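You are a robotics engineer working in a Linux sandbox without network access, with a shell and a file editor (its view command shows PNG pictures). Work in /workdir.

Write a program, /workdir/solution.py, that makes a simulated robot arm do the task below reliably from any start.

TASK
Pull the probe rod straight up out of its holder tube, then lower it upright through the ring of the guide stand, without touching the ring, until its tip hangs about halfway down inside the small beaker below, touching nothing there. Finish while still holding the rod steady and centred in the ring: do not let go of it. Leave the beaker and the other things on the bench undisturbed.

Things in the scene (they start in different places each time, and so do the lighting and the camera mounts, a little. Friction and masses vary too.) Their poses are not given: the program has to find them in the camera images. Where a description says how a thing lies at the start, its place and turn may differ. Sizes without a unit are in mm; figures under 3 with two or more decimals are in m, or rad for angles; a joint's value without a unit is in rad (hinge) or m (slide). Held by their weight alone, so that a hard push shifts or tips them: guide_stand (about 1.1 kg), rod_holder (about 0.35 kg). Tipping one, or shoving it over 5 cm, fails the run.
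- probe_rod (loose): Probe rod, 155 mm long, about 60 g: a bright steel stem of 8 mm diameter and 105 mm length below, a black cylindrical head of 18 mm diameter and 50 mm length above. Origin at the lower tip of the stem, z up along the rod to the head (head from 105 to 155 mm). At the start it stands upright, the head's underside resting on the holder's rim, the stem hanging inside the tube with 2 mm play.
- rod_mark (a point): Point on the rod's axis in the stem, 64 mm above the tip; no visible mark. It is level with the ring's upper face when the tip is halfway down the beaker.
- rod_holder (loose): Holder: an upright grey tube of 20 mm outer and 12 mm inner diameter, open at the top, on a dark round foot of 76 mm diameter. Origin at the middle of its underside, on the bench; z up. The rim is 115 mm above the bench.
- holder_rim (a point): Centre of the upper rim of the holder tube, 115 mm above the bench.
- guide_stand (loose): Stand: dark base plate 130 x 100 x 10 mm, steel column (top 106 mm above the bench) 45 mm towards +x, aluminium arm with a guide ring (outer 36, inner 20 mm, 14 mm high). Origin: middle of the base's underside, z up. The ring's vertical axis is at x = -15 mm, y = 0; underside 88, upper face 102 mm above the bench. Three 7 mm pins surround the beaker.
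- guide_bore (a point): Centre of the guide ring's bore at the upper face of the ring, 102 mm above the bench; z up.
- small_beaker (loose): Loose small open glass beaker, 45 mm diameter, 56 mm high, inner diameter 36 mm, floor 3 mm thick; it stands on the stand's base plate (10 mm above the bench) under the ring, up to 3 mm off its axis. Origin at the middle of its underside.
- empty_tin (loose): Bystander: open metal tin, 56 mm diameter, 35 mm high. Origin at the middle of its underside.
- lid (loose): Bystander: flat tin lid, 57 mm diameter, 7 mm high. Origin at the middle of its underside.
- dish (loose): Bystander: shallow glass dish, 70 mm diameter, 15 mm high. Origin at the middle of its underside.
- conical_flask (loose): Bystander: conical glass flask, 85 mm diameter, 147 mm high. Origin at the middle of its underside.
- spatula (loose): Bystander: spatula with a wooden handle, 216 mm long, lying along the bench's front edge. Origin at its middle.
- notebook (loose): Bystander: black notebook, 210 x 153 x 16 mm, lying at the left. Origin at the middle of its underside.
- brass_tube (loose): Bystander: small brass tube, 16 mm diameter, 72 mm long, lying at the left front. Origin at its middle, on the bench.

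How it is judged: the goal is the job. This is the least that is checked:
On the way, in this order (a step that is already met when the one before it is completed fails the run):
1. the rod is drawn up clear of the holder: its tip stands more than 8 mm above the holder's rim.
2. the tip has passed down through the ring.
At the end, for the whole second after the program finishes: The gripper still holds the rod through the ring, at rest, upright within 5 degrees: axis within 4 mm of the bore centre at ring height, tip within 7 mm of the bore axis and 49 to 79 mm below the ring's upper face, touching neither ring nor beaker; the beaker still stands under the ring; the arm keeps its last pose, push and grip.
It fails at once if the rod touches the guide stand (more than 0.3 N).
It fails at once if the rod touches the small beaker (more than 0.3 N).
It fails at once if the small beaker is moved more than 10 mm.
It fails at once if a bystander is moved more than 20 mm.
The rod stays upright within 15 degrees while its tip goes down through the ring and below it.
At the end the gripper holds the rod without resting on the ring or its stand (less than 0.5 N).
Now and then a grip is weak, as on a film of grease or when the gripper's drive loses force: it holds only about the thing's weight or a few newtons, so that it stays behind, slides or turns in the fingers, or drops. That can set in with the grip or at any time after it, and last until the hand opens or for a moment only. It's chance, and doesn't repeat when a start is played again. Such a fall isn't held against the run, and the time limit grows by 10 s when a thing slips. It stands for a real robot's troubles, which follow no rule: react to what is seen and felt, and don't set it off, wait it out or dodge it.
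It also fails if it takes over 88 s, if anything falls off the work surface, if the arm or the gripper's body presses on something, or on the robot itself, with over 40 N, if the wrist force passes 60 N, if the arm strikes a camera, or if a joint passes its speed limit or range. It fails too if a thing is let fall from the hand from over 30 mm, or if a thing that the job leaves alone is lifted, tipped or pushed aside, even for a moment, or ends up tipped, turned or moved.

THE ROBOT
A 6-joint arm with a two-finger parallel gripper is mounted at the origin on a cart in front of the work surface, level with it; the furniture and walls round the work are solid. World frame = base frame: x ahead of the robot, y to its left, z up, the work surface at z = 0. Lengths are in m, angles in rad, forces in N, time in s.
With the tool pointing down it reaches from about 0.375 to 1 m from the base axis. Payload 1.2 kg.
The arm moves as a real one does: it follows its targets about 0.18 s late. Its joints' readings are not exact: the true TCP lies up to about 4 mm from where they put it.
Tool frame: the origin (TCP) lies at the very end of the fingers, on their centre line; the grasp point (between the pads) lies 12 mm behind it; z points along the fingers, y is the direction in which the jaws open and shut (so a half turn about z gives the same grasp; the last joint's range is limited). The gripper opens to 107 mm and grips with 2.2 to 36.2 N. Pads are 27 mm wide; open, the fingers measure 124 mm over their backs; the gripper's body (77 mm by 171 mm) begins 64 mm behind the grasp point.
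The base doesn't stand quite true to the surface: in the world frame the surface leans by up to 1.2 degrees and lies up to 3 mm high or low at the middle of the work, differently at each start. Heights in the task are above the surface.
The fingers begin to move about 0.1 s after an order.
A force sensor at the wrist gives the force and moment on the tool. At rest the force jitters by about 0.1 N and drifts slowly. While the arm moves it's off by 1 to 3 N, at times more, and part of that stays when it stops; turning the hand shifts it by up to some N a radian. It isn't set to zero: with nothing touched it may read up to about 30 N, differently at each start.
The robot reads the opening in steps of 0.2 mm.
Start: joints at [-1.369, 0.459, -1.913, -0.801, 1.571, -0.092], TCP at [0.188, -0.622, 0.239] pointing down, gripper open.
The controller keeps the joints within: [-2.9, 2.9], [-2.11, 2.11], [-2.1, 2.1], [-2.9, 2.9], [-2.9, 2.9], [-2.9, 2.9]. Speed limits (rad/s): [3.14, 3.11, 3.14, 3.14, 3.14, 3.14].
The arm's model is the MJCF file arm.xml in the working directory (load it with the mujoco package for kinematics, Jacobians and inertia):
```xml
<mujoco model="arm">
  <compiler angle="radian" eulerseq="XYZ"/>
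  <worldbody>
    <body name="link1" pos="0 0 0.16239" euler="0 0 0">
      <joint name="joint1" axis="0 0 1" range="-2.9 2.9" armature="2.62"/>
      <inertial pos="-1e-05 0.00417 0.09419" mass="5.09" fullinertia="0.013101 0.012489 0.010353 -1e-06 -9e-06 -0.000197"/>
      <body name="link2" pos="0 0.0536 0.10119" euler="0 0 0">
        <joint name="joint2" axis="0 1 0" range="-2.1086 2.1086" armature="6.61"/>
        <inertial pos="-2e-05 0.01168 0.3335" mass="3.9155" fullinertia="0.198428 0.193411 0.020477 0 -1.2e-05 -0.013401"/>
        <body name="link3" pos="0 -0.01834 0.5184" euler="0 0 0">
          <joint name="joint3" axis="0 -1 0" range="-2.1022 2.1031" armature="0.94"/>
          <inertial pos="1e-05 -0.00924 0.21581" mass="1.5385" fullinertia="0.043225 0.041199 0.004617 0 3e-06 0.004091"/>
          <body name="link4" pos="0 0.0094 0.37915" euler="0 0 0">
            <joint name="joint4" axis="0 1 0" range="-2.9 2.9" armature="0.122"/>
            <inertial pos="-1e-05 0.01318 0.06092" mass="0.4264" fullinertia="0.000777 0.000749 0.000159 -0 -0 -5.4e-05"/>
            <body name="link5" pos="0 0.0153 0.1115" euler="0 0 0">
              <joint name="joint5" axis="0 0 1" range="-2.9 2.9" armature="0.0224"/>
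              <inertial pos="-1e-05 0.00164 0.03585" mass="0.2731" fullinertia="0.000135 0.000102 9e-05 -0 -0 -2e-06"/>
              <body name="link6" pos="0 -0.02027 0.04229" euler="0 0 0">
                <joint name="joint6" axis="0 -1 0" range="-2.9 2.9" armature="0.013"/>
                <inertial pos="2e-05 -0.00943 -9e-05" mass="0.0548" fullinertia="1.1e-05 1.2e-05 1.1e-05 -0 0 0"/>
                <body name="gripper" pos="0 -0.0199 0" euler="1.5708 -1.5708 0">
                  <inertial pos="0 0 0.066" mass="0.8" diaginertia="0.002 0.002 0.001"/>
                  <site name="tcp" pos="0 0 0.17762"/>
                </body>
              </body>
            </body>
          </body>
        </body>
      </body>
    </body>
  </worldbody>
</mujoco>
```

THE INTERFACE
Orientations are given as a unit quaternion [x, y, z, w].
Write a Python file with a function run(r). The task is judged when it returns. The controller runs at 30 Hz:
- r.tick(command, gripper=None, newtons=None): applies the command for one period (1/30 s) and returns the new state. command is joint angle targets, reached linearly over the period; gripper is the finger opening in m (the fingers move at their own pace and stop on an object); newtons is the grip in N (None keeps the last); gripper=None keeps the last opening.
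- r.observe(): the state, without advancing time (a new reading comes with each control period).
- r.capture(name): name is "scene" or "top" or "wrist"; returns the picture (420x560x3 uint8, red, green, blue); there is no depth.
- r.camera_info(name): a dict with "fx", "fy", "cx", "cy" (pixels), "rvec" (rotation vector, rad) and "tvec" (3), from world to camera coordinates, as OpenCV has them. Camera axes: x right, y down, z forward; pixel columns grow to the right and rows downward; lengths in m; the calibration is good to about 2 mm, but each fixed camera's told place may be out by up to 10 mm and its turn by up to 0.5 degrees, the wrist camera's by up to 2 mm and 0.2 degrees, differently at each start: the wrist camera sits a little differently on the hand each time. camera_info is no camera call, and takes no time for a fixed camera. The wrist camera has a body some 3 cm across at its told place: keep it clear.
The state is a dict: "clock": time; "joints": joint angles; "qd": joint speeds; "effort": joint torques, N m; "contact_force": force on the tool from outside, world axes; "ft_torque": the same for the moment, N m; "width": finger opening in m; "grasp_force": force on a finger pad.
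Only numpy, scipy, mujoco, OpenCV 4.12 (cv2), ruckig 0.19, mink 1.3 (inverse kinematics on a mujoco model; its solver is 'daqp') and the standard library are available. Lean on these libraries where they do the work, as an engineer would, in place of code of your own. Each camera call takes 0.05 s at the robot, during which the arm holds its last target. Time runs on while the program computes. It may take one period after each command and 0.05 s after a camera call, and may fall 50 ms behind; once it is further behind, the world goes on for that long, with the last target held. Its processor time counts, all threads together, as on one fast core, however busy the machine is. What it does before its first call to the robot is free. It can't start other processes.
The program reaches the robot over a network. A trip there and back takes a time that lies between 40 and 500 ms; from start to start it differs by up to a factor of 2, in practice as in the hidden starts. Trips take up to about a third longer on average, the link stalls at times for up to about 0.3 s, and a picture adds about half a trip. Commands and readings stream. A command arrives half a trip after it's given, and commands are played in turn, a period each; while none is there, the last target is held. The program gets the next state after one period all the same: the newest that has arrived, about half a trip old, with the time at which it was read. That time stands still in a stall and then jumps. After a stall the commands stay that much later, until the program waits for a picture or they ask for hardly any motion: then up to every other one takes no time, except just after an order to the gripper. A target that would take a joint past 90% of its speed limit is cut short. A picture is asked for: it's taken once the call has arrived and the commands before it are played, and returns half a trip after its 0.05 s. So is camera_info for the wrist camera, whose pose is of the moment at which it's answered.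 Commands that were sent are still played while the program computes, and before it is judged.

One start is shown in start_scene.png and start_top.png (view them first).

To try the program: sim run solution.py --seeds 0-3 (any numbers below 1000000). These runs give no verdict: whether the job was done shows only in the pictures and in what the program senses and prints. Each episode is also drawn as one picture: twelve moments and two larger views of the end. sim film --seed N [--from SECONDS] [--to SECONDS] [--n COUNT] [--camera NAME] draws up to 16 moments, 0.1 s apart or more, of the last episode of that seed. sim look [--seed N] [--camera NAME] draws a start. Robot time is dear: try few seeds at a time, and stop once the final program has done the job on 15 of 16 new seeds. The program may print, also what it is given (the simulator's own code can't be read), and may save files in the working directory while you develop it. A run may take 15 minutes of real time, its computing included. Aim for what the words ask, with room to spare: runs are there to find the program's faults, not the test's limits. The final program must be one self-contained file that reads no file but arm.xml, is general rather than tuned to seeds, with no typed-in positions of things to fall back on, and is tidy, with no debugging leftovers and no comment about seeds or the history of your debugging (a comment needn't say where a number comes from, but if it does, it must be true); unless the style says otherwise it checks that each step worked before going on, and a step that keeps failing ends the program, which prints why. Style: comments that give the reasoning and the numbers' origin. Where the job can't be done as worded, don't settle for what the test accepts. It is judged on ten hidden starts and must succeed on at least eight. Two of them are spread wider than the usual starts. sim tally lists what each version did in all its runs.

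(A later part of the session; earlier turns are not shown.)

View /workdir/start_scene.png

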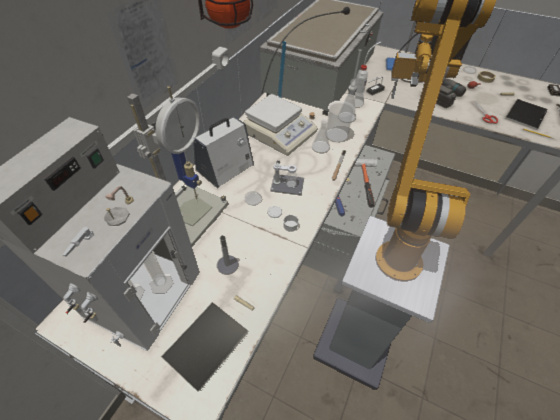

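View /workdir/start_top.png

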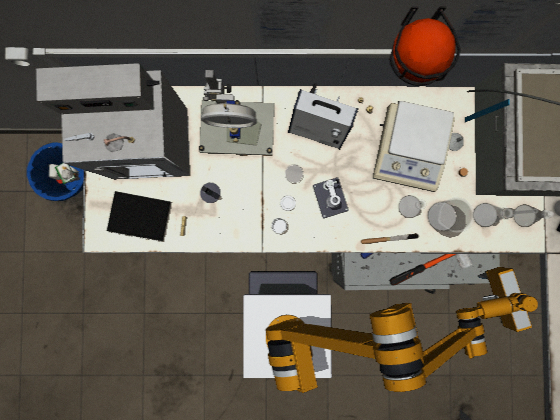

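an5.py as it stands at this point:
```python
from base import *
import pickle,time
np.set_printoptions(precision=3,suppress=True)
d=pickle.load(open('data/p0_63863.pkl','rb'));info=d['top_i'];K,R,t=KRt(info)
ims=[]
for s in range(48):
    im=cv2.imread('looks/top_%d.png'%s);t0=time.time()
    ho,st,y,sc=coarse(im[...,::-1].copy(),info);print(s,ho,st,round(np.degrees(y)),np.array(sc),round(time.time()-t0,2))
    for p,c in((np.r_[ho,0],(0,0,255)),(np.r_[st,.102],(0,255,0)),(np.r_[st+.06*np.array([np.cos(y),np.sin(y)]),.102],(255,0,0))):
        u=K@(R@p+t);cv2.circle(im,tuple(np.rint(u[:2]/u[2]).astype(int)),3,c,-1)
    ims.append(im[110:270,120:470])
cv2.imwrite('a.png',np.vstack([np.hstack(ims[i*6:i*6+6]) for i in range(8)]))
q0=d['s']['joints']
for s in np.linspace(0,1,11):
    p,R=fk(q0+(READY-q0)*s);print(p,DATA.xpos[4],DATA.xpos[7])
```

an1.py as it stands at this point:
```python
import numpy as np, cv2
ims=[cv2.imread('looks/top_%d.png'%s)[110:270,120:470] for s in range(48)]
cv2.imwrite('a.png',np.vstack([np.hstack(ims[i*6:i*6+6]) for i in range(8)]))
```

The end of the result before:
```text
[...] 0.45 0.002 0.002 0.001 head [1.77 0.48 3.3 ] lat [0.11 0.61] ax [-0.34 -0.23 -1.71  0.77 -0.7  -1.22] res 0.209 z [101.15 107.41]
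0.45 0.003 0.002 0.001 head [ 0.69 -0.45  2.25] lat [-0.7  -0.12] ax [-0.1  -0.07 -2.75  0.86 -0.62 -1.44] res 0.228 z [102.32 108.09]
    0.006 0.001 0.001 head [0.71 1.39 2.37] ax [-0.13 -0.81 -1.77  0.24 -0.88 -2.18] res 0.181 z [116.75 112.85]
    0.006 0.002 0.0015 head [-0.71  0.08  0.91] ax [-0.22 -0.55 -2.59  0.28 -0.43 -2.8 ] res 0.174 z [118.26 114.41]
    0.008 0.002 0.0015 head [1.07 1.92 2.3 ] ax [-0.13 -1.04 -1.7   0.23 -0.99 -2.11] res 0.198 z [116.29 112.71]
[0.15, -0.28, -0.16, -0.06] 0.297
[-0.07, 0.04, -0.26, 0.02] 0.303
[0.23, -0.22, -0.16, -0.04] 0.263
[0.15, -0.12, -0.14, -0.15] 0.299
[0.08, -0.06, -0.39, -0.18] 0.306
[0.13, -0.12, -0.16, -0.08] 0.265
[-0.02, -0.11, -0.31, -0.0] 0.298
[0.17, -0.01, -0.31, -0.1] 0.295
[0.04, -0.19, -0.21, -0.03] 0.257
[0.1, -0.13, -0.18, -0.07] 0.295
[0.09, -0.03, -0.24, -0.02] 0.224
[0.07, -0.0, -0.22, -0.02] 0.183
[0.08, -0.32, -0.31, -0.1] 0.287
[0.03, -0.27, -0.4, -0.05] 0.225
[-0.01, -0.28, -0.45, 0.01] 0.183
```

```bash
cd /workdir; cat > solution.py <<'E'
"""Draw the probe rod out of its holder and hang it through the guide ring, into the beaker.

The top camera finds holder and stand to about 2 cm. All fine work is done with the wrist
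camera, by fitting the things' known outlines to edges in the picture. Rod and ring are
measured in the same picture, so the errors of the joints and of the camera mount cancel.

The hand holds the rod's head slanted, pointing away from the robot. That keeps the wrist
off the tall apparatus at the back, and lets the camera see the whole rod from the side.
"""
from collections import namedtuple

import cv2
import mujoco
import numpy as np
from ruckig import InputParameter, Ruckig, Synchronization, Trajectory
from scipy import fft
from scipy.spatial.transform import Rotation

cv2.setNumThreads(1)  # the processor time of all threads is charged
DT = 1 / 30
UP = np.array([0.0, 0.0, 1.0])

# Sizes from the task.
STEM, STEM_R, HEAD, HEAD_R = 0.105, 0.004, 0.050, 0.009
RIM_Z, RING_Z = 0.115, 0.102
DEPTH = 0.064  # tip below the ring's upper face when halfway down the beaker

GRIP_N = 35.0  # steel and plastic take the gripper's near-full force
OPENING = 0.046  # 14 mm to spare on each side of the head
GRASP_Z = 0.013  # TCP above the head's underside: the slanted fingers' corner clears the rim by 6 mm
CARRY_Z = 0.145  # tip above the bench: 30 mm over the rim, room for the rod to slide a little


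class Failure(Exception):
    """A step that cannot be made to work: ends the program."""


class Dropped(Exception):
    """The fingers have closed on nothing."""


class PoorGrip(Exception):
    """The rod is still in the hand, but the grip cannot be trusted."""


# ---------------------------------------------------------------------------- geometry

Pose = namedtuple("Pose", "p R")


def rot(vector):
    return cv2.Rodrigues(np.asarray(vector, float))[0]


def rotvec(R):
    return Rotation.from_matrix(R).as_rotvec()


def unit(v):
    return v / np.linalg.norm(v, axis=-1, keepdims=True)


def angle(a, b):
    return np.arccos(np.clip(a @ b, -1, 1))


def wrap(a):
    return (a + np.pi) % (2 * np.pi) - np.pi


def azimuth(v):
    return np.arctan2(v[1], v[0])


def turn_onto(a, b):
    """The smallest rotation that takes unit vector a to b."""
    return rot(np.cross(a, b) / np.sinc(angle(a, b) / np.pi))


def compose(a, b):
    return Pose(a.p + a.R @ b.p, a.R @ b.R)


def relative(a, b):
    """Pose b in the frame of pose a."""
    return Pose(a.R.T @ (b.p - a.p), a.R.T @ b.R)


def shifted(pose, by):
    return Pose(pose.p + by, pose.R)


def along(pose, z):
    """The point at height z on the pose's own z axis."""
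    return pose.p + z * pose.R[:, 2]


def slanted(slant, heading):
    """Tool orientation: fingers `slant` off the vertical towards `heading`, camera underneath."""
    return rot(UP * heading) @ rot([0, np.pi - slant, 0])


# ---------------------------------------------------------------------------- kinematics

MODEL = mujoco.MjModel.from_xml_path("arm.xml")
DATA = mujoco.MjData(MODEL)
Q_LIMIT = np.array([2.9, 2.11, 2.1, 2.9, 2.9, 2.9]) - 0.03
# With the wrist as it starts, the elbow's limit keeps a downward hand beyond about 0.6 m. The
# work is nearer, so the wrist is flipped (joint 5 negative). This posture has it so, high up.
READY = np.array([-0.3, 0.15, -1.8, 2.05, -1.65, -0.15])

# Keep-out boxes (low corner, high corner) round the bench's furniture, measured in the two
# fixed cameras' pictures and grown by about 1 cm.
FURNITURE = np.array([
    [[0.570, 0.355, 0], [1.0, 0.70, 0.62]],  # oven
    [[0.665, 0.085, 0], [1.0, 0.29, 0.58]],  # dial gauge on its column
    [[0.640, 0.050, 0], [1.0, 0.34, 0.05]],  # the gauge's foot
    [[0.670, -0.27, 0], [1.0, 0.00, 0.27]],  # box with a handle
    [[0.520, -0.62, 0], [1.0, -0.32, 0.14]],  # hot plate
    [[0.360, -1.00, 0], [0.52, -0.49, 0.40]],  # tall glassware
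])
# The conical flask is loose; this is the patch where its neck has been seen to stand.
FLASK_PATCH = np.array([[[0.39, -0.49, 0], [0.50, -0.38, 0.15]]])
# Balls (body, centre in the body, radius) that cover forearm, wrist and hand, sized from the
# pictures. In the gripper's frame the TCP is at z = 0.178.
BALLS = [("link3", (0, -0.02, 0.2), 0.05), ("link3", (0, -0.02, 0.3), 0.05),
         ("link4", (0, 0, 0), 0.042), ("link4", (0, -0.045, 0), 0.042), ("link4", (0, -0.09, 0), 0.042),
         ("link4", (0, 0.015, 0.07), 0.035), ("link5", (0, 0, 0.04), 0.04),
         ("gripper", (0.075, -0.019, 0.02), 0.025),
         ("gripper", (0, -0.033, 0.14), 0.02), ("gripper", (0, 0.033, 0.14), 0.02)]
BALLS += [("gripper", (x, y, z), 0.025) for x in (-0.02, 0.02) for y in (-0.068, 0, 0.068) for z in (0.04, 0.085)]
BALL_BODY = [MODEL.body(b[0]).id for b in BALLS]
BALL_AT, BALL_R = np.array([b[1] for b in BALLS]), np.array([b[2] for b in BALLS])


def fk(q):
    DATA.qpos[:] = q
    mujoco.mj_kinematics(MODEL, DATA)
    return Pose(DATA.site_xpos[0].copy(), DATA.site_xmat[0].reshape(3, 3).copy())


def ik(goal, q=None):
    """Joints for a TCP pose, on the branch of q (default: flipped wrist); None if out of range."""
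    q = np.r_[azimuth(goal.p) - 0.15, 0.5, READY[2:]] if q is None else np.array(q)
    J = np.zeros((6, 6))
    for _ in range(25):
        now = fk(q)
        error = np.r_[goal.p - now.p, cv2.Rodrigues(goal.R @ now.R.T)[0].ravel()]
        if abs(error).max() < 3e-5:
            return q if (abs(q) < Q_LIMIT).all() else None
        mujoco.mj_comPos(MODEL, DATA)
        mujoco.mj_jacSite(MODEL, DATA, J[:3], J[3:], 0)
        step = J.T @ np.linalg.solve(J @ J.T + 1e-5 * np.eye(6), error)
        q += step * min(1, 0.4 / abs(step).max())
    return None


def clearance(q, boxes=FURNITURE):
    fk(q)
    centres = DATA.xpos[BALL_BODY] + np.einsum("nij,nj->ni", DATA.xmat[BALL_BODY].reshape(-1, 3, 3), BALL_AT)
    outside = np.maximum(np.maximum(boxes[:, :1] - centres, centres - boxes[:, 1:]), 0)
    return min((np.linalg.norm(outside, axis=2) - BALL_R).min(), (centres[:, 2] - BALL_R).min())


def best_heading(place, poses_for):
    """(merit, heading) of the best direction from which to work at a place.

    poses_for(heading) lists the tool poses needed. Merit is their clearance, of which 45 mm is
    enough, less a little for not facing straight out from the base.
    """
    best = (-np.inf, None)
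    for off in np.radians([0, 15, -15, 30, -30, 45, -45, 60, -60, 75, -75]):
        merit, heading, q = 0.045 - 0.01 * abs(off), azimuth(place) + off, None
        if merit <= best[0]:
            break
        for pose in poses_for(heading):
            q = ik(pose, q)
            if q is None:
                merit = -np.inf
                break
            room = min(clearance(q), clearance(q, FLASK_PATCH) + 0.015)
            merit = min(merit, room - 0.01 * abs(off))
        if merit > best[0]:
            best = (merit, heading)
    return best


# ---------------------------------------------------------------------------- outlines
# An outline is an array with a row for each sample: point (3), tangent (3), outward normal (3)
# and sign: +1 if the picture is brighter on the normal's side, -1 if darker, 0 if either.
# `eye` is the camera's place in the thing's frame. The radii of rounded edges, the thickness of
# the holder's foot and the head's bands are not in the task; they were fitted to wrist pictures.

def circle(radius, z, count, sign):
    a = np.linspace(0, 2 * np.pi, count, endpoint=False)
    normal = np.c_[np.cos(a), np.sin(a), 0 * a] * np.sign(radius)  # a negative radius is a bore
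    return np.c_[radius * normal + z * UP, np.cross(UP, normal), normal, np.full(count, sign)]


def segment(a, b, normal, count, sign):
    return np.c_[np.linspace(a, b, count), np.tile(np.r_[unit(b - a), normal, sign], (count, 1))]


def flanks(radius, z0, z1, count, sign, eye):
    """The two silhouette lines of a cylinder on the z axis."""
    half = np.arccos(min(1, radius / np.hypot(*eye[:2])))
    normals = [np.array([np.cos(a), np.sin(a), 0]) for a in (azimuth(eye) - half, azimuth(eye) + half)]
    return np.vstack([segment(radius * n + z0 * UP, radius * n + z1 * UP, n, count, sign) for n in normals])


def rounded(edge, eye, face, radius, crease=False):
    """The silhouette of the rounded edge between a side and a top (face 1) or bottom (face -1).

    With crease=True, the rest instead: where both faces are seen and only the shading changes.
    """
    edge = edge.copy()
    point, tangent, side, flat = edge[:, :3], edge[:, 3:6], edge[:, 6:9], face * UP
    sight = eye - point
    silhouette = ((sight * side).sum(1) > 0) != (sight @ flat > 0)
    normal = unit(np.cross(tangent, sight))
    normal *= np.sign((normal * (side + flat)).sum(1))[:, None]
    normal[~silhouette] = unit(side + flat)[~silhouette]
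    point += radius * (normal - side - flat)
    side[silhouette] = normal[silhouette]
    return edge[~silhouette & (sight @ flat > 0)] if crease else edge[silhouette]


def band(z, sign, eye):
    """The middle of the near side of a line painted round the head; the normal points up the rod."""
    edge = circle(HEAD_R, z, 40, sign)
    edge = edge[edge[:, 6:8] @ unit(eye[:2]) > 0.55]
    edge[:, 6:9] = UP
    return edge


def behind(edge, eye, posts):
    """Which samples lie behind any of the upright cylinders (x, radius, z0, z1)."""
    point = edge[:, :3]
    sight = eye - point
    hidden = np.zeros(len(point), bool)
    for x, radius, z0, z1 in posts:
        t0, t1 = np.maximum((z0 - point[:, 2]) / sight[:, 2], 0), (z1 - point[:, 2]) / sight[:, 2]
        axis = [x, 0] - point[:, :2]
        t = np.clip((axis * sight[:, :2]).sum(1) / (sight[:, :2] ** 2).sum(1), t0, t1)
        hidden |= (t1 > t0) & (np.linalg.norm(axis - t[:, None] * sight[:, :2], axis=1) < radius)
    return hidden


def stand_outline(eye):
    """Plate, ring and bore. Origin: the bore's centre in the ring's upper face."""
    arm = [(x, 0.011, -0.014, 0) for x in (0.024, 0.034, 0.044)] + [(0.06, 0.017, -0.02, 0.004)]
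    ring_beaker_column = [(0, 0.02, -0.014, 0), (0, 0.025, -0.092, -0.036), (0.06, 0.013, -0.092, 0)]
    plate = []
    for normal in np.array([[1.0, 0, 0], [-1, 0, 0], [0, 1, 0], [0, -1, 0]]):
        half, reach, count = (0.065, 0.042, 24) if normal[0] else (0.05, 0.057, 32)
        for face in (-1, 1):
            middle = np.array([0.015, 0, -0.097 + 0.005 * face]) + half * normal
            run = reach * np.cross(UP, normal)
            plate.append(rounded(segment(middle - run, middle + run, normal, count, 1), eye, face, 0.003))
    plate = np.vstack(plate)
    ring = np.vstack([rounded(circle(0.018, 0, 56, 0), eye, 1, 0.002),
                      rounded(circle(0.018, 0, 40, -1), eye, 1, 0.002, crease=True),
                      rounded(circle(0.018, -0.014, 56, 0), eye, -1, 0.002),
                      flanks(0.018, -0.012, -0.002, 4, 0, eye)])
    ring = ring[(ring[:, 0] < 0) | (abs(ring[:, 1]) > 0.011)]  # not where the arm joins
    lower = rounded(circle(-0.01, -0.014, 36, 0), eye, -1, 0.001)
    bore = np.vstack([rounded(circle(-0.01, 0, 36, 0), eye, 1, 0.001),
                      rounded(circle(-0.01, 0, 36, -1), eye, 1, 0.001, crease=True),
                      lower[behind(lower, eye, [(0, 0.009, -1e-4, 0)])]])  # as far as seen through the bore
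    return [plate[~behind(plate, eye, arm + ring_beaker_column)], ring[~behind(ring, eye, arm)], bore]


def holder_outline(eye):
    """Foot and tube. Origin: the rim's centre."""
    foot = np.vstack([rounded(circle(0.038, -RIM_Z, 72, 1), eye, -1, 0.0015),
                      rounded(circle(0.038, 0.006 - RIM_Z, 72, 1), eye, 1, 0.0015)])
    return [foot[~behind(foot, eye, [(0, 0.013, -RIM_Z, HEAD)])], flanks(0.01, -0.065, -0.004, 20, 1, eye)]


def empty_holder_outline(eye):
    rim = np.vstack([rounded(circle(0.01, 0, 40, 1), eye, 1, 0.0005),
                     rounded(circle(-0.006, 0, 24, -1), eye, 1, 0.0005, crease=True)])
    return holder_outline(eye) + [rim]


def head_outline(eye):
    """The head's two bright bands and its top. Origin of the rod: the head's underside."""
    return [np.vstack([band(0.0035, 1, eye), band(0.0060, -1, eye)]),
            np.vstack([band(0.0438, 1, eye), band(0.0463, -1, eye)]),
            rounded(circle(HEAD_R, HEAD, 36, 1), eye, 1, 0.001)]


def rod_in_holder_outline(eye):
    return holder_outline(eye) + [flanks(HEAD_R, 0.008, 0.042, 16, 1, eye)] + head_outline(eye)


def held_rod_outline(eye, length=STEM):
    """The rod between the pads, which hide the head's flanks, with `length` of its stem in view."""
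    stem = flanks(STEM_R, 0.003 - length, -0.012, int(length / 0.004), 0, eye)
    groups = head_outline(eye) + [rounded(circle(HEAD_R, 0, 30, 1), eye, -1, 0.001), stem]
    if length >= STEM:
        groups.append(rounded(circle(STEM_R, -STEM, 36, 0), eye, -1, TIP_ROUND))
    return groups


TIP_ROUND = 0.002


# ---------------------------------------------------------------------------- vision

def pinhole(info):
    """Camera matrix and the camera's pose in the world, from camera_info."""
    K = np.array([[info["fx"], 0, info["cx"]], [0, info["fy"], info["cy"]], [0, 0, 1]])
    R = rot(info["rvec"]).T
    return K, Pose(-R @ np.asarray(info["tvec"], float), R)


def information(metres, tilt, yaw):
    """Inverse covariance of a pose (shift, then turn, in world axes) from its standard errors."""
    return np.diag(1 / np.array([metres, metres, metres, tilt, tilt, yaw]) ** 2)


class View:
    """A picture and the pose of the camera that took it."""

    def __init__(self, image, K, camera):
        self.rgb = cv2.GaussianBlur(image.astype(np.float32), (0, 0), 0.6)
        self.K, self.camera = K, camera
        self.free = np.zeros(image.shape[:2], np.uint8)
        self.free[4:348, 4:-4] = 1  # the gripper's body fills the wrist picture from about row 355

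    def project(self, points):
        x = (points - self.camera.p) @ self.camera.R @ self.K.T
        return x[..., :2] / x[..., 2:]

    def sample(self, uv):
        uv = uv.astype(np.float32)
        return cv2.remap(self.rgb, uv[..., 0], uv[..., 1], cv2.INTER_LINEAR, borderMode=cv2.BORDER_REPLICATE)

    def blank_rod(self, rod, length):
        """Leave out of later fits what the rod, with `length` of stem, covers."""
        ends = np.rint(self.project(np.array([along(rod, z) for z in (-length, 0, HEAD)]))).astype(int).tolist()
        cv2.line(self.free, ends[0], ends[1], 0, 19)
        cv2.line(self.free, ends[1], ends[2], 0, 90)  # wide enough for the fingers too

    def trace(self, outline, pose):
        """An outline in this picture: world points, pixels, pixel normals, signs, group numbers."""
        groups = outline(relative(pose, self.camera).p)
        edge = np.vstack(groups)
        group = np.repeat(np.arange(len(groups)), [len(g) for g in groups])
        points = edge[:, :3] @ pose.R.T + pose.p
        uv = self.project(points)
        tangent = unit(self.project(points + 1e-4 * edge[:, 3:6] @ pose.R.T) - uv)
        normal = tangent[:, ::-1] * [-1, 1]
        outward = self.project(points + 1e-4 * edge[:, 6:9] @ pose.R.T) - uv
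        normal *= np.where((outward * normal).sum(1) < 0, -1, 1)[:, None]
        col, row = np.clip(uv, 0, np.array(self.free.shape[::-1]) - 1).astype(int).T
        seen = self.free[row, col] > 0
        return points[seen], uv[seen], normal[seen], edge[seen, 9], group[seen]

    def search(self, outline, poses, shifts, spread):
        """(score, pose) of the best fit among all poses moved by all shifts.

        Contrast is taken `spread` pixels either side of the outline, relative to the brightness
        and saturating, so that edges count alike in light and in shadow.
        """
        best = (-np.inf, poses[0])
        for pose in poses:
            points, _, normal, sign, _ = (x[::2] for x in self.trace(outline, pose))
            if len(points) < 10:
                continue
            uv = self.project(points + shifts[:, None])
            inner, outer = self.sample(uv - spread * normal), self.sample(uv + spread * normal)
            contrast = signed(outer - inner, sign) / ((inner + outer).mean(-1) / 2 + 25)
            score = (contrast / (abs(contrast) + 0.25)).mean(1)
            if score.max() > best[0]:
                best = (score.max(), shifted(pose, shifts[score.argmax()]))
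        return best

    def find_edges(self, uv, normal, sign, reach):
        """For each sample, the offset in pixels along its normal to the likeliest edge, and a weight."""
        steps = np.arange(-reach - 1.5, reach + 1.6, 0.5)
        line = uv[:, None] + steps[:, None] * normal[:, None]
        across = (normal[:, ::-1] * [-0.8, 0.8])[:, None]
        profile = (self.sample(line) + self.sample(line + across) + self.sample(line - across)) / 3
        slope = signed(profile[:, 2:] - profile[:, :-2], sign[:, None])
        before, here, after, steps = slope[:, :-2], slope[:, 1:-1], slope[:, 2:], steps[2:-2]
        contrast = np.maximum(here, 0) / (profile[:, 2:-2].mean(-1) + 25)
        # A slope under 2.5 grey levels a pixel is the camera's noise.
        weight = contrast / (contrast + 0.1) * ((here >= before) & (here > after) & (here > 2.5))
        pick = np.arange(len(uv)), (weight * np.exp(-0.5 * (steps / (0.8 * reach)) ** 2)).argmax(1)
        curve = np.minimum(before - 2 * here + after, -1e-6)
        offset = steps[pick[1]] + np.clip(0.25 * ((before - after) / curve)[pick], -0.25, 0.25)
        # Edges show about 0.2 pixel into their dark side (measured on the rod's and tube's flanks).
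        return offset + 0.2 * sign, weight[pick]

    def fit(self, outline, pose, prior, trust, reaches=(4, 3, 2, 2, 1.5, 1.5)):
        """Robust Gauss-Newton fit from `pose`, drawn to `prior` by the information matrix `trust`.

        Returns the pose and, for each group of the outline, the share of it that lies on an edge.
        """
        shares = np.zeros(len(outline(relative(pose, self.camera).p)))
        for reach in reaches:
            points, uv, normal, sign, group = self.trace(outline, pose)
            if len(points) < 20:
                return pose, shares
            offset, weight = self.find_edges(uv, normal, sign, reach)
            G = np.stack([((self.project(points + 1e-5 * e) - uv) * normal).sum(1) / 1e-5 for e in np.eye(3)], 1)
            J = np.c_[G, np.cross(points - pose.p, G)]
            pull, step = trust @ np.r_[prior.p - pose.p, rotvec(prior.R @ pose.R.T)], np.zeros(6)
            for _ in range(4):
                w = weight / (1 + ((offset - J @ step) / (0.3 * reach)) ** 2) ** 2
                step = np.linalg.solve(J.T @ (w[:, None] * J) + trust, J.T @ (w * offset) + pull)
            pose = Pose(pose.p + step[:3], rot(step[3:]) @ pose.R)
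        on_edge = (abs(offset - J @ step) < 0.8) & (weight > 0.15)
        for g in np.unique(group):
            shares[g] = on_edge[group == g].mean()
        return pose, shares


def signed(difference, sign):
    """A colour difference as one number: brightness if its sign is known, else plain size."""
    return np.where(sign == 0, np.sqrt((difference ** 2).mean(-1)), difference.mean(-1) * sign)


def square_grid(reach, step):
    s = np.arange(-reach, reach + step / 2, step)
    return np.stack(np.meshgrid(s, s, 0), -1).reshape(-1, 3)


class BenchMap:
    """A picture redrawn as a map of the bench at height z, for matching flat templates."""

    ORIGIN, SIZE = np.array([0.20, -0.60]), np.array([0.65, 1.20])  # covers the free bench

    def __init__(self, image, K, camera, z, cell):
        self.cell, self.z, self.eye = cell, z, camera.p
        to_world = np.array([[cell, 0, self.ORIGIN[0]], [0, cell, self.ORIGIN[1]], [0, 0, z]])
        to_world[:, 2] -= camera.p
        size = [fft.next_fast_len(int(n)) for n in self.SIZE / cell]
        grey = np.log(cv2.cvtColor(image, cv2.COLOR_RGB2GRAY).astype(np.float32) + 10)
        grey = cv2.warpPerspective(grey, K @ camera.R.T @ to_world, size,
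                                   flags=cv2.WARP_INVERSE_MAP | cv2.INTER_LINEAR, borderMode=cv2.BORDER_REPLICATE)
        self.grey = cv2.GaussianBlur(grey, (0, 0), 0.8)
        # Gradients as complex numbers, saturating, so that an edge in shadow counts as well.
        gradient = (cv2.Sobel(self.grey, -1, 1, 0) + 1j * cv2.Sobel(self.grey, -1, 0, 1)) / 8
        self.spectrum = fft.fft2(gradient / (abs(gradient) + 0.06))

    def match(self, points, normals):
        """For each place, how well the picture brightens along the normals (complex: x + iy)."""
        kernel = np.zeros_like(self.spectrum)
        cells = np.rint(points / self.cell)
        np.add.at(kernel, (cells.imag.astype(int), cells.real.astype(int)), normals / len(points))
        return fft.ifft2(self.spectrum * fft.fft2(kernel).conj()).real

    def lowered(self, values, z):
        """Remove from a map of things at height z their parallax."""
        scale = (self.eye[2] - self.z) / (self.eye[2] - z)
        M = np.c_[np.eye(2) * scale, (self.eye[:2] - self.ORIGIN) / self.cell * (1 - scale)]
        return cv2.warpAffine(values, M, values.shape[::-1], flags=cv2.WARP_INVERSE_MAP | cv2.INTER_LINEAR)

    def peaks(self, score, count, apart):
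        """The `count` best (x, y) of a score map, at least `apart` from each other, with their cells."""
        score = score.copy()
        for _ in range(count):
            cell = np.unravel_index(score.argmax(), score.shape)
            yield self.ORIGIN + self.cell * np.array(cell[::-1]), cell
            cv2.circle(score, (int(cell[1]), int(cell[0])), int(apart / self.cell), -9, -1)


def find_holder_and_stand(image, K, camera):
    """Rough poses from the top camera: a dark disc under a black head, a dark plate under a ring."""
    bench = BenchMap(image, K, camera, 0.01, 0.003)
    around = np.exp(1j * np.linspace(0, 2 * np.pi, 72, endpoint=False))
    ring = bench.lowered(bench.match(0.0195 * around, -around) + bench.match(0.009 * around, around), RING_Z)
    run = np.linspace(-1, 1, 30)
    sides = np.r_[0.065 * run + 0.05j, 0.065 * run - 0.05j, 0.05j * run + 0.065, 0.05j * run - 0.065] + 0.015
    normals = np.repeat([1j, -1j, 1, -1], len(run))
    yaws = np.radians(np.arange(-180, 180, 6))
    stand = np.array([bench.match(sides * turn, normals * turn) for turn in np.exp(1j * yaws)]) + 0.4 * ring
    (stand_xy, stand_cell), = bench.peaks(stand.max(0), 1, 0)
    darkness = np.median(bench.grey) - bench.lowered(cv2.GaussianBlur(bench.grey, (0, 0), 0.9), RIM_Z + 0.035)
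    holder = bench.match(0.038 * around, around) + 0.25 * np.clip(darkness, 0, 1.5)
    holder_xy, holder_cell = next(peak for peak in bench.peaks(holder, 9, 0.04)
                                  if np.linalg.norm(peak[0] - stand_xy) > 0.066)
    # The real things score about 1 or more, the best of the clutter 0.65 as a stand, 0.87 as a holder.
    if stand.max() < 0.7 or holder[holder_cell] < 0.8:
        raise Failure("the top camera does not show both the holder and the stand")
    yaw = yaws[stand[:, stand_cell[0], stand_cell[1]].argmax()]
    return Pose(np.r_[holder_xy, RIM_Z], np.eye(3)), Pose(np.r_[stand_xy, RING_Z], rot(UP * yaw))


# ---------------------------------------------------------------------------- the arm

def profile(start, goal, speed, acceleration):
    """A jerk-limited straight run from start to goal, as one sample for each control period."""
    n = len(start)
    wish, path = InputParameter(n), Trajectory(n)
    wish.current_position, wish.target_position = list(start), list(goal)
    wish.max_velocity, wish.max_acceleration, wish.max_jerk = [speed] * n, [acceleration] * n, [5 * acceleration] * n
    wish.synchronization = Synchronization.Phase
    Ruckig(n).calculate(wish, path)
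    return [np.array(path.at_time(min(t, path.duration))[0]) for t in np.arange(DT, path.duration + DT, DT)]


class Arm:
    """Guarded motion and the wrist camera."""

    def __init__(self, robot):
        self.robot = robot
        self.state = robot.observe()
        self.q = np.array(self.state["joints"])
        self.K, camera = pinhole(robot.camera_info("wrist"))
        self.mount = relative(fk(self.q), camera)
        self.holding = False

    @property
    def pose(self):
        """Where the TCP was last told to be."""
        return fk(self.q)

    @property
    def grip_is_weak(self):
        return self.state["grasp_force"] < 0.7 * GRIP_N

    def tick(self, q=None, **gripper):
        self.q = self.q if q is None else q
        self.state = self.robot.tick(self.q, **gripper)
        if self.holding and self.state["width"] < HEAD_R:
            self.holding = False
            raise Dropped("the rod has left the fingers")

    def wait(self, seconds):
        for _ in range(round(seconds / DT)):
            self.tick()

    def play(self, targets, until=None):
        """Run through joint targets; returns False if `until` cut the run short."""
        start, rest = self.q, np.array(self.state["contact_force"])
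        for q in targets:
            self.tick(q)
            # Motion alone shifts the force reading by up to a few newtons.
            if np.linalg.norm(self.state["contact_force"] - rest) > 15:
                for back in profile(self.q, self.q + 0.03 * unit(start - self.q + 1e-9) + self.state["joints"] - self.q, 0.6, 3):
                    self.tick(back)
                raise Failure("the hand ran into something")
            if until is not None and until():
                return False
        return True

    def move_joints(self, q, speed=1.3):
        self.play(profile(self.q, q, speed, 2.5))

    def move(self, goal, speed=0.25, acceleration=0.6, arc=False, until=None):
        """Move the TCP in a straight line or, with arc=True, round the base, where reach is better."""
        start = self.pose
        swing = wrap(azimuth(goal.p) - azimuth(start.p)) if arc else 0.0
        unswung = Pose(rot(-swing * UP) @ goal.p, rot(-swing * UP) @ goal.R)
        turn = rotvec(unswung.R @ start.R.T)
        # A radian of turning is given the time of 0.25 m of travel.
        length = max(np.linalg.norm(goal.p - start.p), 0.25 * np.linalg.norm(turn), 1e-4)

        def targets():
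            for travelled in profile([0], [length], speed, acceleration):
                s = travelled[0] / length
                swung = rot(s * swing * UP)
                q = ik(Pose(swung @ (start.p + s * (unswung.p - start.p)), swung @ rot(s * turn) @ start.R), self.q)
                if q is None or abs(q - self.q).max() > 2.5 * DT:
                    raise Failure("the path leaves the arm's reach")
                yield q

        return self.play(targets(), until)

    def look(self):
        """A wrist picture with the arm at rest, and the tool's pose when it was taken."""
        self.wait(0.5)  # the arm lags 0.18 s and has all but settled after three times that
        for _ in range(4):
            image = self.robot.capture("wrist")
            self.state = self.robot.observe()
            if abs(self.state["joints"] - self.q).max() < 0.004:
                break
            self.wait(0.2)
        tool = fk(self.state["joints"])
        return View(image, self.K, compose(tool, self.mount)), tool

    def fingers(self, opening, done):
        """Ease the fingers to an opening, so as not to knock the rod; wait until done() or 2 s."""
        width = self.state["width"]
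        for w in np.linspace(width, opening, 15):
            self.tick(gripper=w, newtons=GRIP_N)
        for _ in range(60):
            if done():
                return True
            self.tick()
        return False

    def open(self):
        self.holding = False
        if not self.fingers(OPENING, lambda: abs(self.state["width"] - OPENING) < 0.002):
            raise Failure("the fingers do not open")

    def close(self):
        self.fingers(0.0, lambda: self.state["grasp_force"] > 0.9 * GRIP_N or self.state["width"] < 0.002)
        self.holding = abs(self.state["width"] - 2 * HEAD_R) < 0.003
        if not self.holding:
            raise Dropped("the fingers did not close on the head")


# ---------------------------------------------------------------------------- the job

class Job:
    def __init__(self, robot):
        self.arm = Arm(robot)
        self.holder, self.stand = find_holder_and_stand(robot.capture("top"), *pinhole(robot.camera_info("top")))
        self.in_hand = None  # the rod's pose in the tool frame
        self.first_grip = None  # the same before any slip

        # The least slant gives the best view; more keeps the wrist further from the furniture.
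        best = -np.inf
        for slant in np.radians([30, 38, 46]):
            plans = [self.heading_at(thing, low, slant) for thing, low in self.places()]
            merit = min(plan[0] for plan in plans)
            if merit > best:
                best, self.slant = merit, slant
                self.holder_heading, self.stand_heading = plans[0][1], plans[1][1]
            if merit > 0.025:
                break
        if best < -0.01:
            raise Failure("holder or stand cannot be reached clear of the furniture")

    def say(self, text):
        print(f"{self.arm.state['clock']:5.1f} s  {text}")

    def places(self):
        """Holder and stand, each with the lowest height of the TCP there."""
        return (self.holder, RIM_Z + GRASP_Z), (self.stand, RING_Z + STEM - DEPTH + GRASP_Z)

    @staticmethod
    def heading_at(thing, low, slant):
        # The rough place may be 2 cm out, so reach is also tried that much nearer the base.
        xy = thing.p[:2]
        points = [np.r_[xy, low], np.r_[xy, CARRY_Z + STEM + GRASP_Z], np.r_[xy - 0.02 * unit(xy), low - 0.008]]

        def poses(heading):
            R = slanted(slant, heading)
            return [Pose(p, R) for p in points] + [Job.viewpoint(thing, R)]

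        return best_heading(xy, poses)

    @staticmethod
    def viewpoint(thing, R):
        """Shows a whole thing, with the fingers 5 cm higher than the rod's top."""
        return Pose(np.r_[thing.p[:2], 0.215] - 0.045 * np.r_[unit(R[:2, 2]), 0], R)

    def travel(self, goal):
        """Take the empty hand to a pose, high enough on the way to pass over rod and flask."""
        if self.arm.pose.p[2] < 0.2:
            self.arm.move(shifted(self.arm.pose, (0.215 - self.arm.pose.p[2]) * UP))
        self.arm.move(goal, 0.4, 0.9, arc=True)

    def locate(self, name, outline, rough, good, yaws=(0,)):
        """Find a thing within 4 cm of its rough pose, from nearby viewpoints if the first fails."""
        here = self.arm.pose
        for aside in (0, 0.03, -0.03):
            if aside:
                self.arm.move(shifted(here, aside * here.R[:, 1] + 0.015 * UP))
            view, _ = self.arm.look()
            poses = [Pose(rough.p, rough.R @ rot(yaw * UP)) for yaw in yaws]
            _, pose = view.search(outline, poses, square_grid(0.039, 0.003), 2)
            # The bench leans by up to 1.2 degrees, so things stand upright to about 0.015 rad.
            pose, shares = view.fit(outline, pose, rough, information(0.02, 0.015, 0.2), (5, 4, 3, 2, 2, 1.5, 1.5))
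            if good(shares) and abs(pose.p[2] - rough.p[2]) < 0.022:
                self.say(f"{name} at {np.round(pose.p, 4)}, outline found {np.round(shares, 2)}")
                return pose
        raise Failure(f"the wrist camera cannot find the {name}")

    @staticmethod
    def stand_is_found(shares):
        return shares[0] > 0.6 and shares[1:].mean() > 0.2  # in shadow half the ring's edges vanish

    def survey_stand(self):
        goal = self.viewpoint(self.stand, slanted(self.slant, self.stand_heading))
        self.arm.tick(gripper=OPENING, newtons=GRIP_N)
        self.arm.move_joints(READY)
        self.travel(goal)
        self.stand = self.locate("ring", stand_outline, self.stand, self.stand_is_found, (-0.08, 0, 0.08))

    def take_from_holder(self):
        arm, R = self.arm, slanted(self.slant, self.holder_heading)
        self.travel(self.viewpoint(self.holder, R))
        rod = self.locate("rod", rod_in_holder_outline, self.holder, lambda shares: shares.mean() > 0.55)
        R = turn_onto(UP, rod.R[:, 2]) @ R  # pads parallel to the rod, so that closing does not tilt it
        arm.move(Pose(along(rod, GRASP_Z) - 0.045 * R[:, 2], R))
        rod, shares = arm.look()[0].fit(rod_in_holder_outline, rod, rod, information(0.002, 0.01, 0.1))
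        if shares.mean() < 0.5:
            raise Dropped("the rod is not where it was seen")
        self.holder = rod
        arm.move(Pose(along(rod, GRASP_Z), R), 0.1)
        arm.wait(0.3)
        arm.close()
        self.in_hand = self.first_grip = relative(fk(arm.state["joints"]), rod)
        start = arm.pose
        # While the tip is still in the tube, a grip felt to weaken is simply set down again.
        arm.move(shifted(start, (STEM + CARRY_Z - RIM_Z) * rod.R[:, 2]), 0.1, 0.3,
                 until=lambda: arm.grip_is_weak and arm.pose.p[2] - start.p[2] < STEM - 0.03)
        if arm.pose.p[2] - start.p[2] < STEM:
            arm.move(start, 0.08, 0.3)
            arm.wait(0.3)
            raise Dropped("the grip's force fell")
        slip = self.see_rod(*arm.look())
        if slip > 0.003 or arm.grip_is_weak:
            raise PoorGrip("the grip gave way during the pull")

    def see_rod(self, view, tool, length=STEM):
        """Update the rod's pose in the hand; returns how far its head or tip has moved in it."""
        def outline(eye):
            return held_rod_outline(eye, length)

        # Between flat pads the rod can only slide, or turn about the closing direction.
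        last, closing = compose(tool, self.in_hand), tool.R[:, 1]
        pivot = along(tool, -0.012)
        turns = [rot(a * closing) for a in np.radians([0, 2, -2, 4, -4, 7, -7, 10, -10, 14, -14, 18, -18])]
        poses = [Pose(pivot + T @ (last.p - pivot), T @ last.R) for T in turns]
        slides = np.arange(-0.045, 0.0121, 0.001)[:, None] * last.R[:, 2]
        rod, shares = view.fit(outline, last, last, information(0.0007, 0.006, 0.1))
        if shares[:2].min() < 0.7 or np.linalg.norm(rod.p - last.p) > 0.002:
            _, rod = view.search(outline, poses, slides, 1)
            rod, shares = view.fit(outline, rod, rod, information(0.004, 0.04, 0.1))
        if shares[:2].mean() < 0.5 or shares.mean() < 0.45:
            raise PoorGrip("the rod cannot be made out in the hand")
        self.in_hand = relative(tool, rod)
        view.blank_rod(rod, length)
        moved = abs((rod.p - last.p) @ last.R[:, 2]) + 0.5 * STEM * abs((rod.R[:, 2] - last.R[:, 2]) @ np.cross(closing, last.R[:, 2]))
        self.say(f"rod in hand {np.round(self.in_hand.p * 1e3, 1)} {np.round(np.degrees(self.in_hand.R[:2, 2]), 1)} moved {moved * 1e3:.1f} {np.round(shares, 2)} grip {self.arm.state['grasp_force']:.1f}")
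        return moved

    def over(self, thing, heading, height):
        """The tool pose that puts the held rod on a thing's axis, its tip `height` above the mouth."""
        axis = self.in_hand.R[:, 2]
        R = slanted(angle(axis, -UP), heading)
        R = turn_onto(R @ axis, thing.R[:, 2]) @ R
        return Pose(along(thing, height + STEM) - R @ self.in_hand.p, R)

    def offset(self, tool, thing):
        """The held rod in a thing's frame: its worst distance from the axis, mouth or tip; tip height."""
        rod = relative(thing, compose(tool, self.in_hand))
        tip, mouth = along(rod, -STEM), along(rod, -rod.p[2] / rod.R[2, 2])
        return max(np.hypot(*tip[:2]), np.hypot(*mouth[:2])), tip[2]

    def check_ring(self, height):
        """Measure rod and ring in one picture. Returns the rod's slip, side error and tip height."""
        view, tool = self.arm.look()
        slip = self.see_rod(view, tool, STEM + min(0, height - 0.006))
        stand, shares = view.fit(stand_outline, self.stand, self.stand, information(0.001, 0.005, 0.01))
        if not self.stand_is_found(shares):
            raise Failure("the ring is not where it was seen")
        shift = stand.p - self.stand.p
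        self.stand = stand
        side, height = self.offset(tool, stand)
        self.say(f"tip {height * 1e3:.1f} mm above the ring, {side * 1e3:.1f} mm off its axis {np.round(shift * 1e3, 1)} {np.round(shares, 2)}")
        return slip, side, height

    def insert(self):
        arm = self.arm
        arm.move(self.over(self.stand, self.stand_heading, CARRY_Z - RING_Z), 0.25, 0.4, arc=True)
        slips = 0
        # Stations: arrival, just over the ring, and the goal. Each has to check out before the next.
        for height, tolerance in ((CARRY_Z - RING_Z, 0.01), (0.012, 0.0015), (-DEPTH, 0.0015)):
            for _ in range(4):
                arm.move(self.over(self.stand, self.stand_heading, height), 0.06, 0.25)
                slip, side, seen = self.check_ring(height)
                slips += slip > 0.002
                if slips > 1 or self.first_grip.p[2] - self.in_hand.p[2] < -0.022:
                    raise PoorGrip("the rod keeps sliding")
                if slip <= 0.002 and side < tolerance and abs(seen - height) < 2 * tolerance:
                    break
            else:
                raise Failure("the rod does not settle on the ring's axis")

    def put_back(self):
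        """Stand the rod in its holder again, to take a fresh grip."""
        arm = self.arm
        tip = along(compose(arm.pose, self.in_hand), -STEM)
        if tip[2] < CARRY_Z - 0.01:
            arm.move(shifted(arm.pose, (CARRY_Z - tip[2]) * compose(arm.pose, self.in_hand).R[:, 2]), 0.1, 0.3)
        arm.move(self.over(self.holder, self.holder_heading, CARRY_Z - RIM_Z), 0.25, 0.4, arc=True)
        for _ in range(3):
            view, tool = arm.look()
            self.see_rod(view, tool)
            holder, shares = view.fit(empty_holder_outline, self.holder, self.holder, information(0.001, 0.005, 0.1))
            if shares.mean() > 0.5:
                self.holder = holder
            side, height = self.offset(tool, self.holder)
            self.say(f"tip {height * 1e3:.1f} mm above the holder, {side * 1e3:.1f} mm off its axis {np.round(shares, 2)}")
            arm.move(self.over(self.holder, self.holder_heading, 0.008), 0.08, 0.3)
            if side < 0.002:
                break
        arm.move(self.over(self.holder, self.holder_heading, 0.002 - STEM), 0.07, 0.3)
        arm.wait(0.3)

    def run(self):
        self.survey_stand()
        for _ in range(4):
            try:
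                try:
                    self.take_from_holder()
                    self.insert()
                    self.say("done: the rod hangs through the ring")
                    return
                except PoorGrip as trouble:
                    self.say(f"{trouble}: putting it back")
                    self.put_back()
            except Dropped as trouble:
                self.say(f"{trouble}: starting again")
            self.arm.open()
        raise Failure("four grips in a row did not hold")


def run(r):
    try:
        Job(r).run()
    except Failure as reason:
        print(f"Stopped: {reason}")
E
cat > an13.py <<'E'
import solution as S
from solution import *
import pickle,glob,time
np.set_printoptions(precision=2,suppress=True,linewidth=200)
d=pickle.load(open('data/p0_63863.pkl','rb'));K,cam=pinhole(d['top_i'])
class Rb:
    def observe(s):return d['s']
    def camera_info(s,n):return d[n+'_i']
    def capture(s,n):return s.im
if 1:
  for s in range(48):
    r=Rb();r.im=cv2.imread('looks/top_%d.png'%s)[...,::-1].copy();t=time.time()
    try:
        j=Job(r);print(s,j.holder.p,j.stand.p,np.degrees([j.slant,j.holder_heading-azimuth(j.holder.p),j.stand_heading-azimuth(j.stand.p)]),np.array([j.heading_at(t_,l,j.slant)[0]*1000 for t_,l in j.places()]),round(time.time()-t,2))
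    except Failure as e:print(s,e)
for f in sorted(glob.glob('data/p2_*')):
    d=pickle.load(open(f,'rb'));K,c=pinhole(d['wi']);mount=relative(fk(d['q0']),c)
    V=[(n,View(im,K,compose(fk(q),mount)),fk(q)) for n,im,q in d['V']]
    rough=Pose(np.r_[d['ho'],.115],np.eye(3));_,p=V[7][1].search(rod_in_holder_outline,[rough],square_grid(.039,.003),2)
    for k in (7,8,9,10):
        p,sh=V[k][1].fit(rod_in_holder_outline,p,rough,information(.02,.015,.2));h=relative(V[10][2],p);print(V[k][0],h.p*1e3,np.degrees(np.arcsin(h.R[:2,2])),along(h,-STEM)*1e3,sh)
    for S.TIP_ROUND in (.0005,.001,.002,.003):
      for n,v,tool in V[11:]:
        p=compose(tool,h);p,sh=v.fit(held_rod_outline,p,p,information(.01,.1,.1));g=relative(tool,p);print(S.TIP_ROUND,n,g.p*1e3,np.degrees(np.arcsin(g.R[:2,2])),along(g,-STEM)*1e3,sh)
E
python an13.py
```

```text
0 [ 0.43 -0.07  0.12] [0.44 0.28 0.1 ] [30. 45.  0.] [37.15 45.  ] 0.51
1 [0.57 0.34 0.12] [ 0.54 -0.09  0.1 ] [46.  0.  0.] [21.17 45.  ] 0.62
2 [ 0.44 -0.27  0.12] [0.47 0.29 0.1 ] [30.  0.  0.] [45. 45.] 0.19
3 [0.51 0.22 0.12] [ 0.52 -0.22  0.1 ] [30.  0.  0.] [45. 45.] 0.15
4 [ 0.61 -0.1   0.12] [0.52 0.32 0.1 ] [38.  0.  0.] [45. 45.] 0.28
5 [ 0.59 -0.14  0.12] [0.4  0.23 0.1 ] [30.  0.  0.] [45. 45.] 0.19
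6 [ 0.49 -0.1   0.12] [0.4  0.26 0.1 ] [30.  0.  0.] [45. 45.] 0.16
7 [0.53 0.39 0.12] [ 0.46 -0.2   0.1 ] [46.  0. 30.] [20.91 39.76] 0.4
8 [ 0.48 -0.09  0.12] [0.45 0.23 0.1 ] [30.  0.  0.] [45. 45.] 0.24
9 [0.59 0.25 0.12] [ 0.55 -0.17  0.1 ] [46.  0.  0.] [45. 45.] 0.21
10 [ 0.55 -0.24  0.12] [0.45 0.14 0.1 ] [30.  0.  0.] [43.89 45.  ] 0.16
11 [ 0.45 -0.09  0.12] [0.4  0.18 0.1 ] [30. 15. 30.] [42.38 39.76] 0.2
12 [ 0.51 -0.25  0.12] [0.44 0.28 0.1 ] [30.  0.  0.] [45. 45.] 0.15
13 [0.53 0.2  0.12] [ 0.52 -0.22  0.1 ] [30.  0.  0.] [43.05 45.  ] 0.16
14 [0.56 0.25 0.12] [ 0.44 -0.3   0.1 ] [ 38. -15.   0.] [38.17 45.  ] 0.22
15 [ 0.41 -0.18  0.12] [0.53 0.23 0.1 ] [ 30.  30. -15.] [39.76 34.41] 0.26
16 [ 0.52 -0.16  0.12] [0.45 0.34 0.1 ] [30.  0.  0.] [45.   44.38] 0.16
17 [ 0.54 -0.19  0.12] [0.53 0.26 0.1 ] [ 30.   0. -15.] [45.   30.74] 0.22
18 [0.56 0.2  0.12] [ 0.5  -0.24  0.1 ] [38.  0.  0.] [45. 45.] 0.18
19 [0.41 0.17 0.12] [ 0.49 -0.14  0.1 ] [30. 30.  0.] [39.76 45.  ] 0.15
20 [0.45 0.2  0.12] [ 0.47 -0.26  0.1 ] [30.  0.  0.] [45. 45.] 0.5
21 [ 0.53 -0.23  0.12] [0.47 0.34 0.1 ] [38.  0.  0.] [45. 45.] 0.29
22 [0.53 0.28 0.12] [ 0.47 -0.05  0.1 ] [38.  0. 30.] [45.   39.76] 0.32
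23 [ 0.59 -0.15  0.12] [0.52 0.22 0.1 ] [30.  0.  0.] [45. 45.] 0.24
24 [0.41 0.25 0.12] [ 0.45 -0.25  0.1 ] [30.  0.  0.] [45. 45.] 0.24
25 [ 0.55 -0.22  0.12] [0.5  0.32 0.1 ] [30.  0. 15.] [45.   25.38] 0.26
26 [ 0.57 -0.18  0.12] [0.52 0.19 0.1 ] [30.  0.  0.] [45. 45.] 0.23
27 [0.47 0.13 0.12] [ 0.58 -0.03  0.1 ] [30.  0.  0.] [45. 45.] 0.15
28 [ 0.61 -0.2   0.12] [0.48 0.29 0.1 ] [30.  0.  0.] [42.85 45.  ] 0.16
29 [ 0.39 -0.33  0.12] [0.45 0.21 0.1 ] [ 30. -30.   0.] [39.76 45.  ] 0.2
30 [ 0.42 -0.15  0.12] [0.53 0.12 0.1 ] [30. 30.  0.] [39.76 45.  ] 0.18
31 [0.49 0.2  0.12] [ 0.5  -0.18  0.1 ] [30.  0.  0.] [45. 45.] 0.15
32 [0.58 0.2  0.12] [ 0.51 -0.01  0.1 ] [38.  0.  0.] [25.42 45.  ] 0.3
33 [0.52 0.26 0.12] [ 0.39 -0.26  0.1 ] [30.  0.  0.] [35.28 45.  ] 0.22
34 [ 0.63 -0.18  0.12] [0.43 0.23 0.1 ] [30. 15.  0.] [33.53 45.  ] 0.31
35 [0.44 0.2  0.12] [ 0.57 -0.12  0.1 ] [30.  0.  0.] [45. 45.] 0.26
36 [ 0.53 -0.18  0.12] [0.55 0.21 0.1 ] [30.  0.  0.] [45.   25.41] 0.33
37 [ 0.63 -0.1   0.12] [0.52 0.19 0.1 ] [30.  0.  0.] [31.45 45.  ] 0.24
38 [ 0.41 -0.19  0.12] [0.52 0.28 0.1 ] [30. 15.  0.] [42.38 41.71] 0.16
39 [0.47 0.27 0.12] [ 0.57 -0.02  0.1 ] [30.  0.  0.] [45. 45.] 0.14
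40 [0.6  0.09 0.12] [ 0.45 -0.2   0.1 ] [38. 15.  0.] [42.38 45.  ] 0.16
41 [0.51 0.24 0.12] [ 0.42 -0.13  0.1 ] [30.  0. 30.] [45.   39.76] 0.15
42 [ 0.4  -0.2   0.12] [0.4  0.24 0.1 ] [30. 30.  0.] [39.76 45.  ] 0.18
43 [ 0.52 -0.19  0.12] [0.4  0.23 0.1 ] [30.  0.  0.] [45. 45.] 0.18
44 [0.52 0.13 0.12] [ 0.52 -0.17  0.1 ] [30.  0.  0.] [45. 45.] 0.2
45 [ 0.58 -0.19  0.12] [0.46 0.31 0.1 ] [30.  0.  0.] [45. 45.] 0.18
46 [ 0.51 -0.23  0.12] [0.55 0.15 0.1 ] [30.  0.  0.] [45.   42.71] 0.16
47 [ 0.56 -0.17  0.12] [0.53 0.27 0.1 ] [ 30.   0. -15.] [45.   28.77] 0.24
holder [ 7.88  0.05 10.88] [-29.62   0.41] [ 59.78  -0.7  102.15] [1. 1. 1. 1. 1. 1.]
holder [ 7.24 -0.04 11.07] [-29.72   0.41] [ 59.29  -0.79 102.26] [1. 1. 1. 1. 1. 1.]
holder [ 7.1  -0.06 10.44] [-29.66   0.42] [ 59.06  -0.84 101.68] [1. 1. 1. 1. 1. 1.]
closed [ 7.04 -0.27 10.45] [-29.69   0.28] [ 59.05  -0.78 101.66] [1.   1.   0.5  1.   0.92 0.83]
0.0005 held [ 7.39 -0.38  9.62] [-29.28   0.08] [ 58.74  -0.52 101.2 ] [1.   0.92 0.83 1.   1.   1.  ]
0.0005 held [ 7.35 -0.39  9.72] [-29.35   0.05] [ 58.81  -0.48 101.25] [1.   0.92 0.78 0.93 0.96 1.  ]
0.0005 held [ 7.38 -0.39  9.64] [-29.22   0.04] [ 58.63  -0.46 101.28] [1.   0.88 0.89 1.   1.   0.94]
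0.001 held [ 7.41 -0.38  9.64] [-29.4   0.1] [ 58.96  -0.56 101.12] [1.   0.92 0.83 1.   1.   1.  ]
0.001 held [ 7.35 -0.38  9.76] [-29.49   0.07] [ 59.03  -0.51 101.16] [1.   0.92 0.78 0.93 0.96 1.  ]
0.001 held [ 7.38 -0.38  9.7 ] [-29.36   0.06] [ 58.86  -0.49 101.21] [1.   0.88 0.89 1.   1.   0.94]
0.002 held [ 7.43 -0.37  9.7 ] [-29.65   0.15] [ 59.38  -0.64 100.95] [1.   0.92 0.83 1.   1.   1.  ]
0.002 held [ 7.37 -0.37  9.83] [-29.73   0.11] [ 59.44  -0.58 101.01] [0.96 0.92 0.78 0.93 1.   1.  ]
0.002 held [ 7.42 -0.38  9.74] [-29.63   0.1 ] [ 59.34  -0.56 101.01] [1.   0.92 0.89 1.   1.   0.94]
0.003 held [ 7.47 -0.35  9.76] [-29.89   0.19] [ 59.8   -0.71 100.8 ] [1.   0.92 0.83 1.   1.   1.  ]
0.003 held [ 7.39 -0.37  9.94] [-29.97   0.15] [ 59.84  -0.64 100.9 ] [0.96 0.92 0.83 0.93 1.   1.  ]
0.003 held [ 7.45 -0.36  9.84] [-29.89   0.14] [ 59.77  -0.62 100.87] [0.96 0.92 0.89 1.   1.   0.94]
holder [ 7.87  0.09 10.87] [-30.81  -0.81] [ 61.65   1.57 101.04] [0.97 0.97 1.   1.   1.   1.  ]
holder [ 7.11 -0.05 11.42] [-30.99  -0.85] [ 61.18   1.52 101.42] [0.98 1.   1.   1.   1.   1.  ]
holder [ 6.91 -0.23 10.85] [-30.98  -0.85] [ 60.96   1.32 100.86] [1. 1. 1. 1. 1. 1.]
closed [ 6.94 -0.01 10.55] [-30.93  -0.69] [ 60.92   1.24 100.61] [1.   1.   0.47 1.   0.88 0.79]
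0.0005 held [ 6.78  0.02 10.63] [-30.57  -0.4 ] [ 60.18   0.76 101.04] [1.   0.96 0.89 1.   1.   1.  ]
0.0005 held [ 6.81  0.03 10.62] [-30.57  -0.39] [ 60.21   0.75 101.02] [1.   0.96 0.84 1.   1.   1.  ]
0.0005 held [ 6.84  0.04 10.54] [-30.5   -0.37] [ 60.14   0.72 101.  ] [1.   0.92 0.74 1.   0.81 1.  ]
0.001 held [ 6.79  0.02 10.67] [-30.7   -0.39] [ 60.39   0.73 100.95] [1.   0.96 0.89 1.   1.   1.  ]
0.001 held [ 6.8   0.04 10.68] [-30.7   -0.37] [ 60.41   0.73 100.96] [1.   0.96 0.84 1.   1.   1.  ]
0.001 held [ 6.86  0.05 10.54] [-30.62  -0.35] [ 60.34   0.69 100.9 ] [1.   0.92 0.68 1.   0.81 1.  ]
0.002 held [ 6.81  0.03 10.75] [-30.94  -0.36] [ 60.79   0.68 100.81] [1.   0.96 0.89 1.   1.   1.  ]
0.002 held [ 6.82  0.04 10.76] [-30.96  -0.34] [ 60.83   0.67 100.8 ] [1.   0.96 0.84 1.   1.   1.  ]
0.002 held [ 6.89  0.06 10.59] [-30.87  -0.31] [ 60.77   0.63 100.72] [1.   0.92 0.74 1.   0.81 1.  ]
0.003 held [ 6.82  0.05 10.88] [-31.19  -0.31] [ 61.19   0.62 100.71] [1.   0.96 0.89 1.   1.   1.  ]
0.003 held [ 6.85  0.05 10.85] [-31.19  -0.31] [ 61.22   0.62 100.67] [1.   0.96 0.84 1.   1.   1.  ]
0.003 held [ 6.88  0.07 10.78] [-31.14  -0.28] [ 61.17   0.58 100.66] [1.   0.88 0.74 1.   0.81 1.  ]
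```

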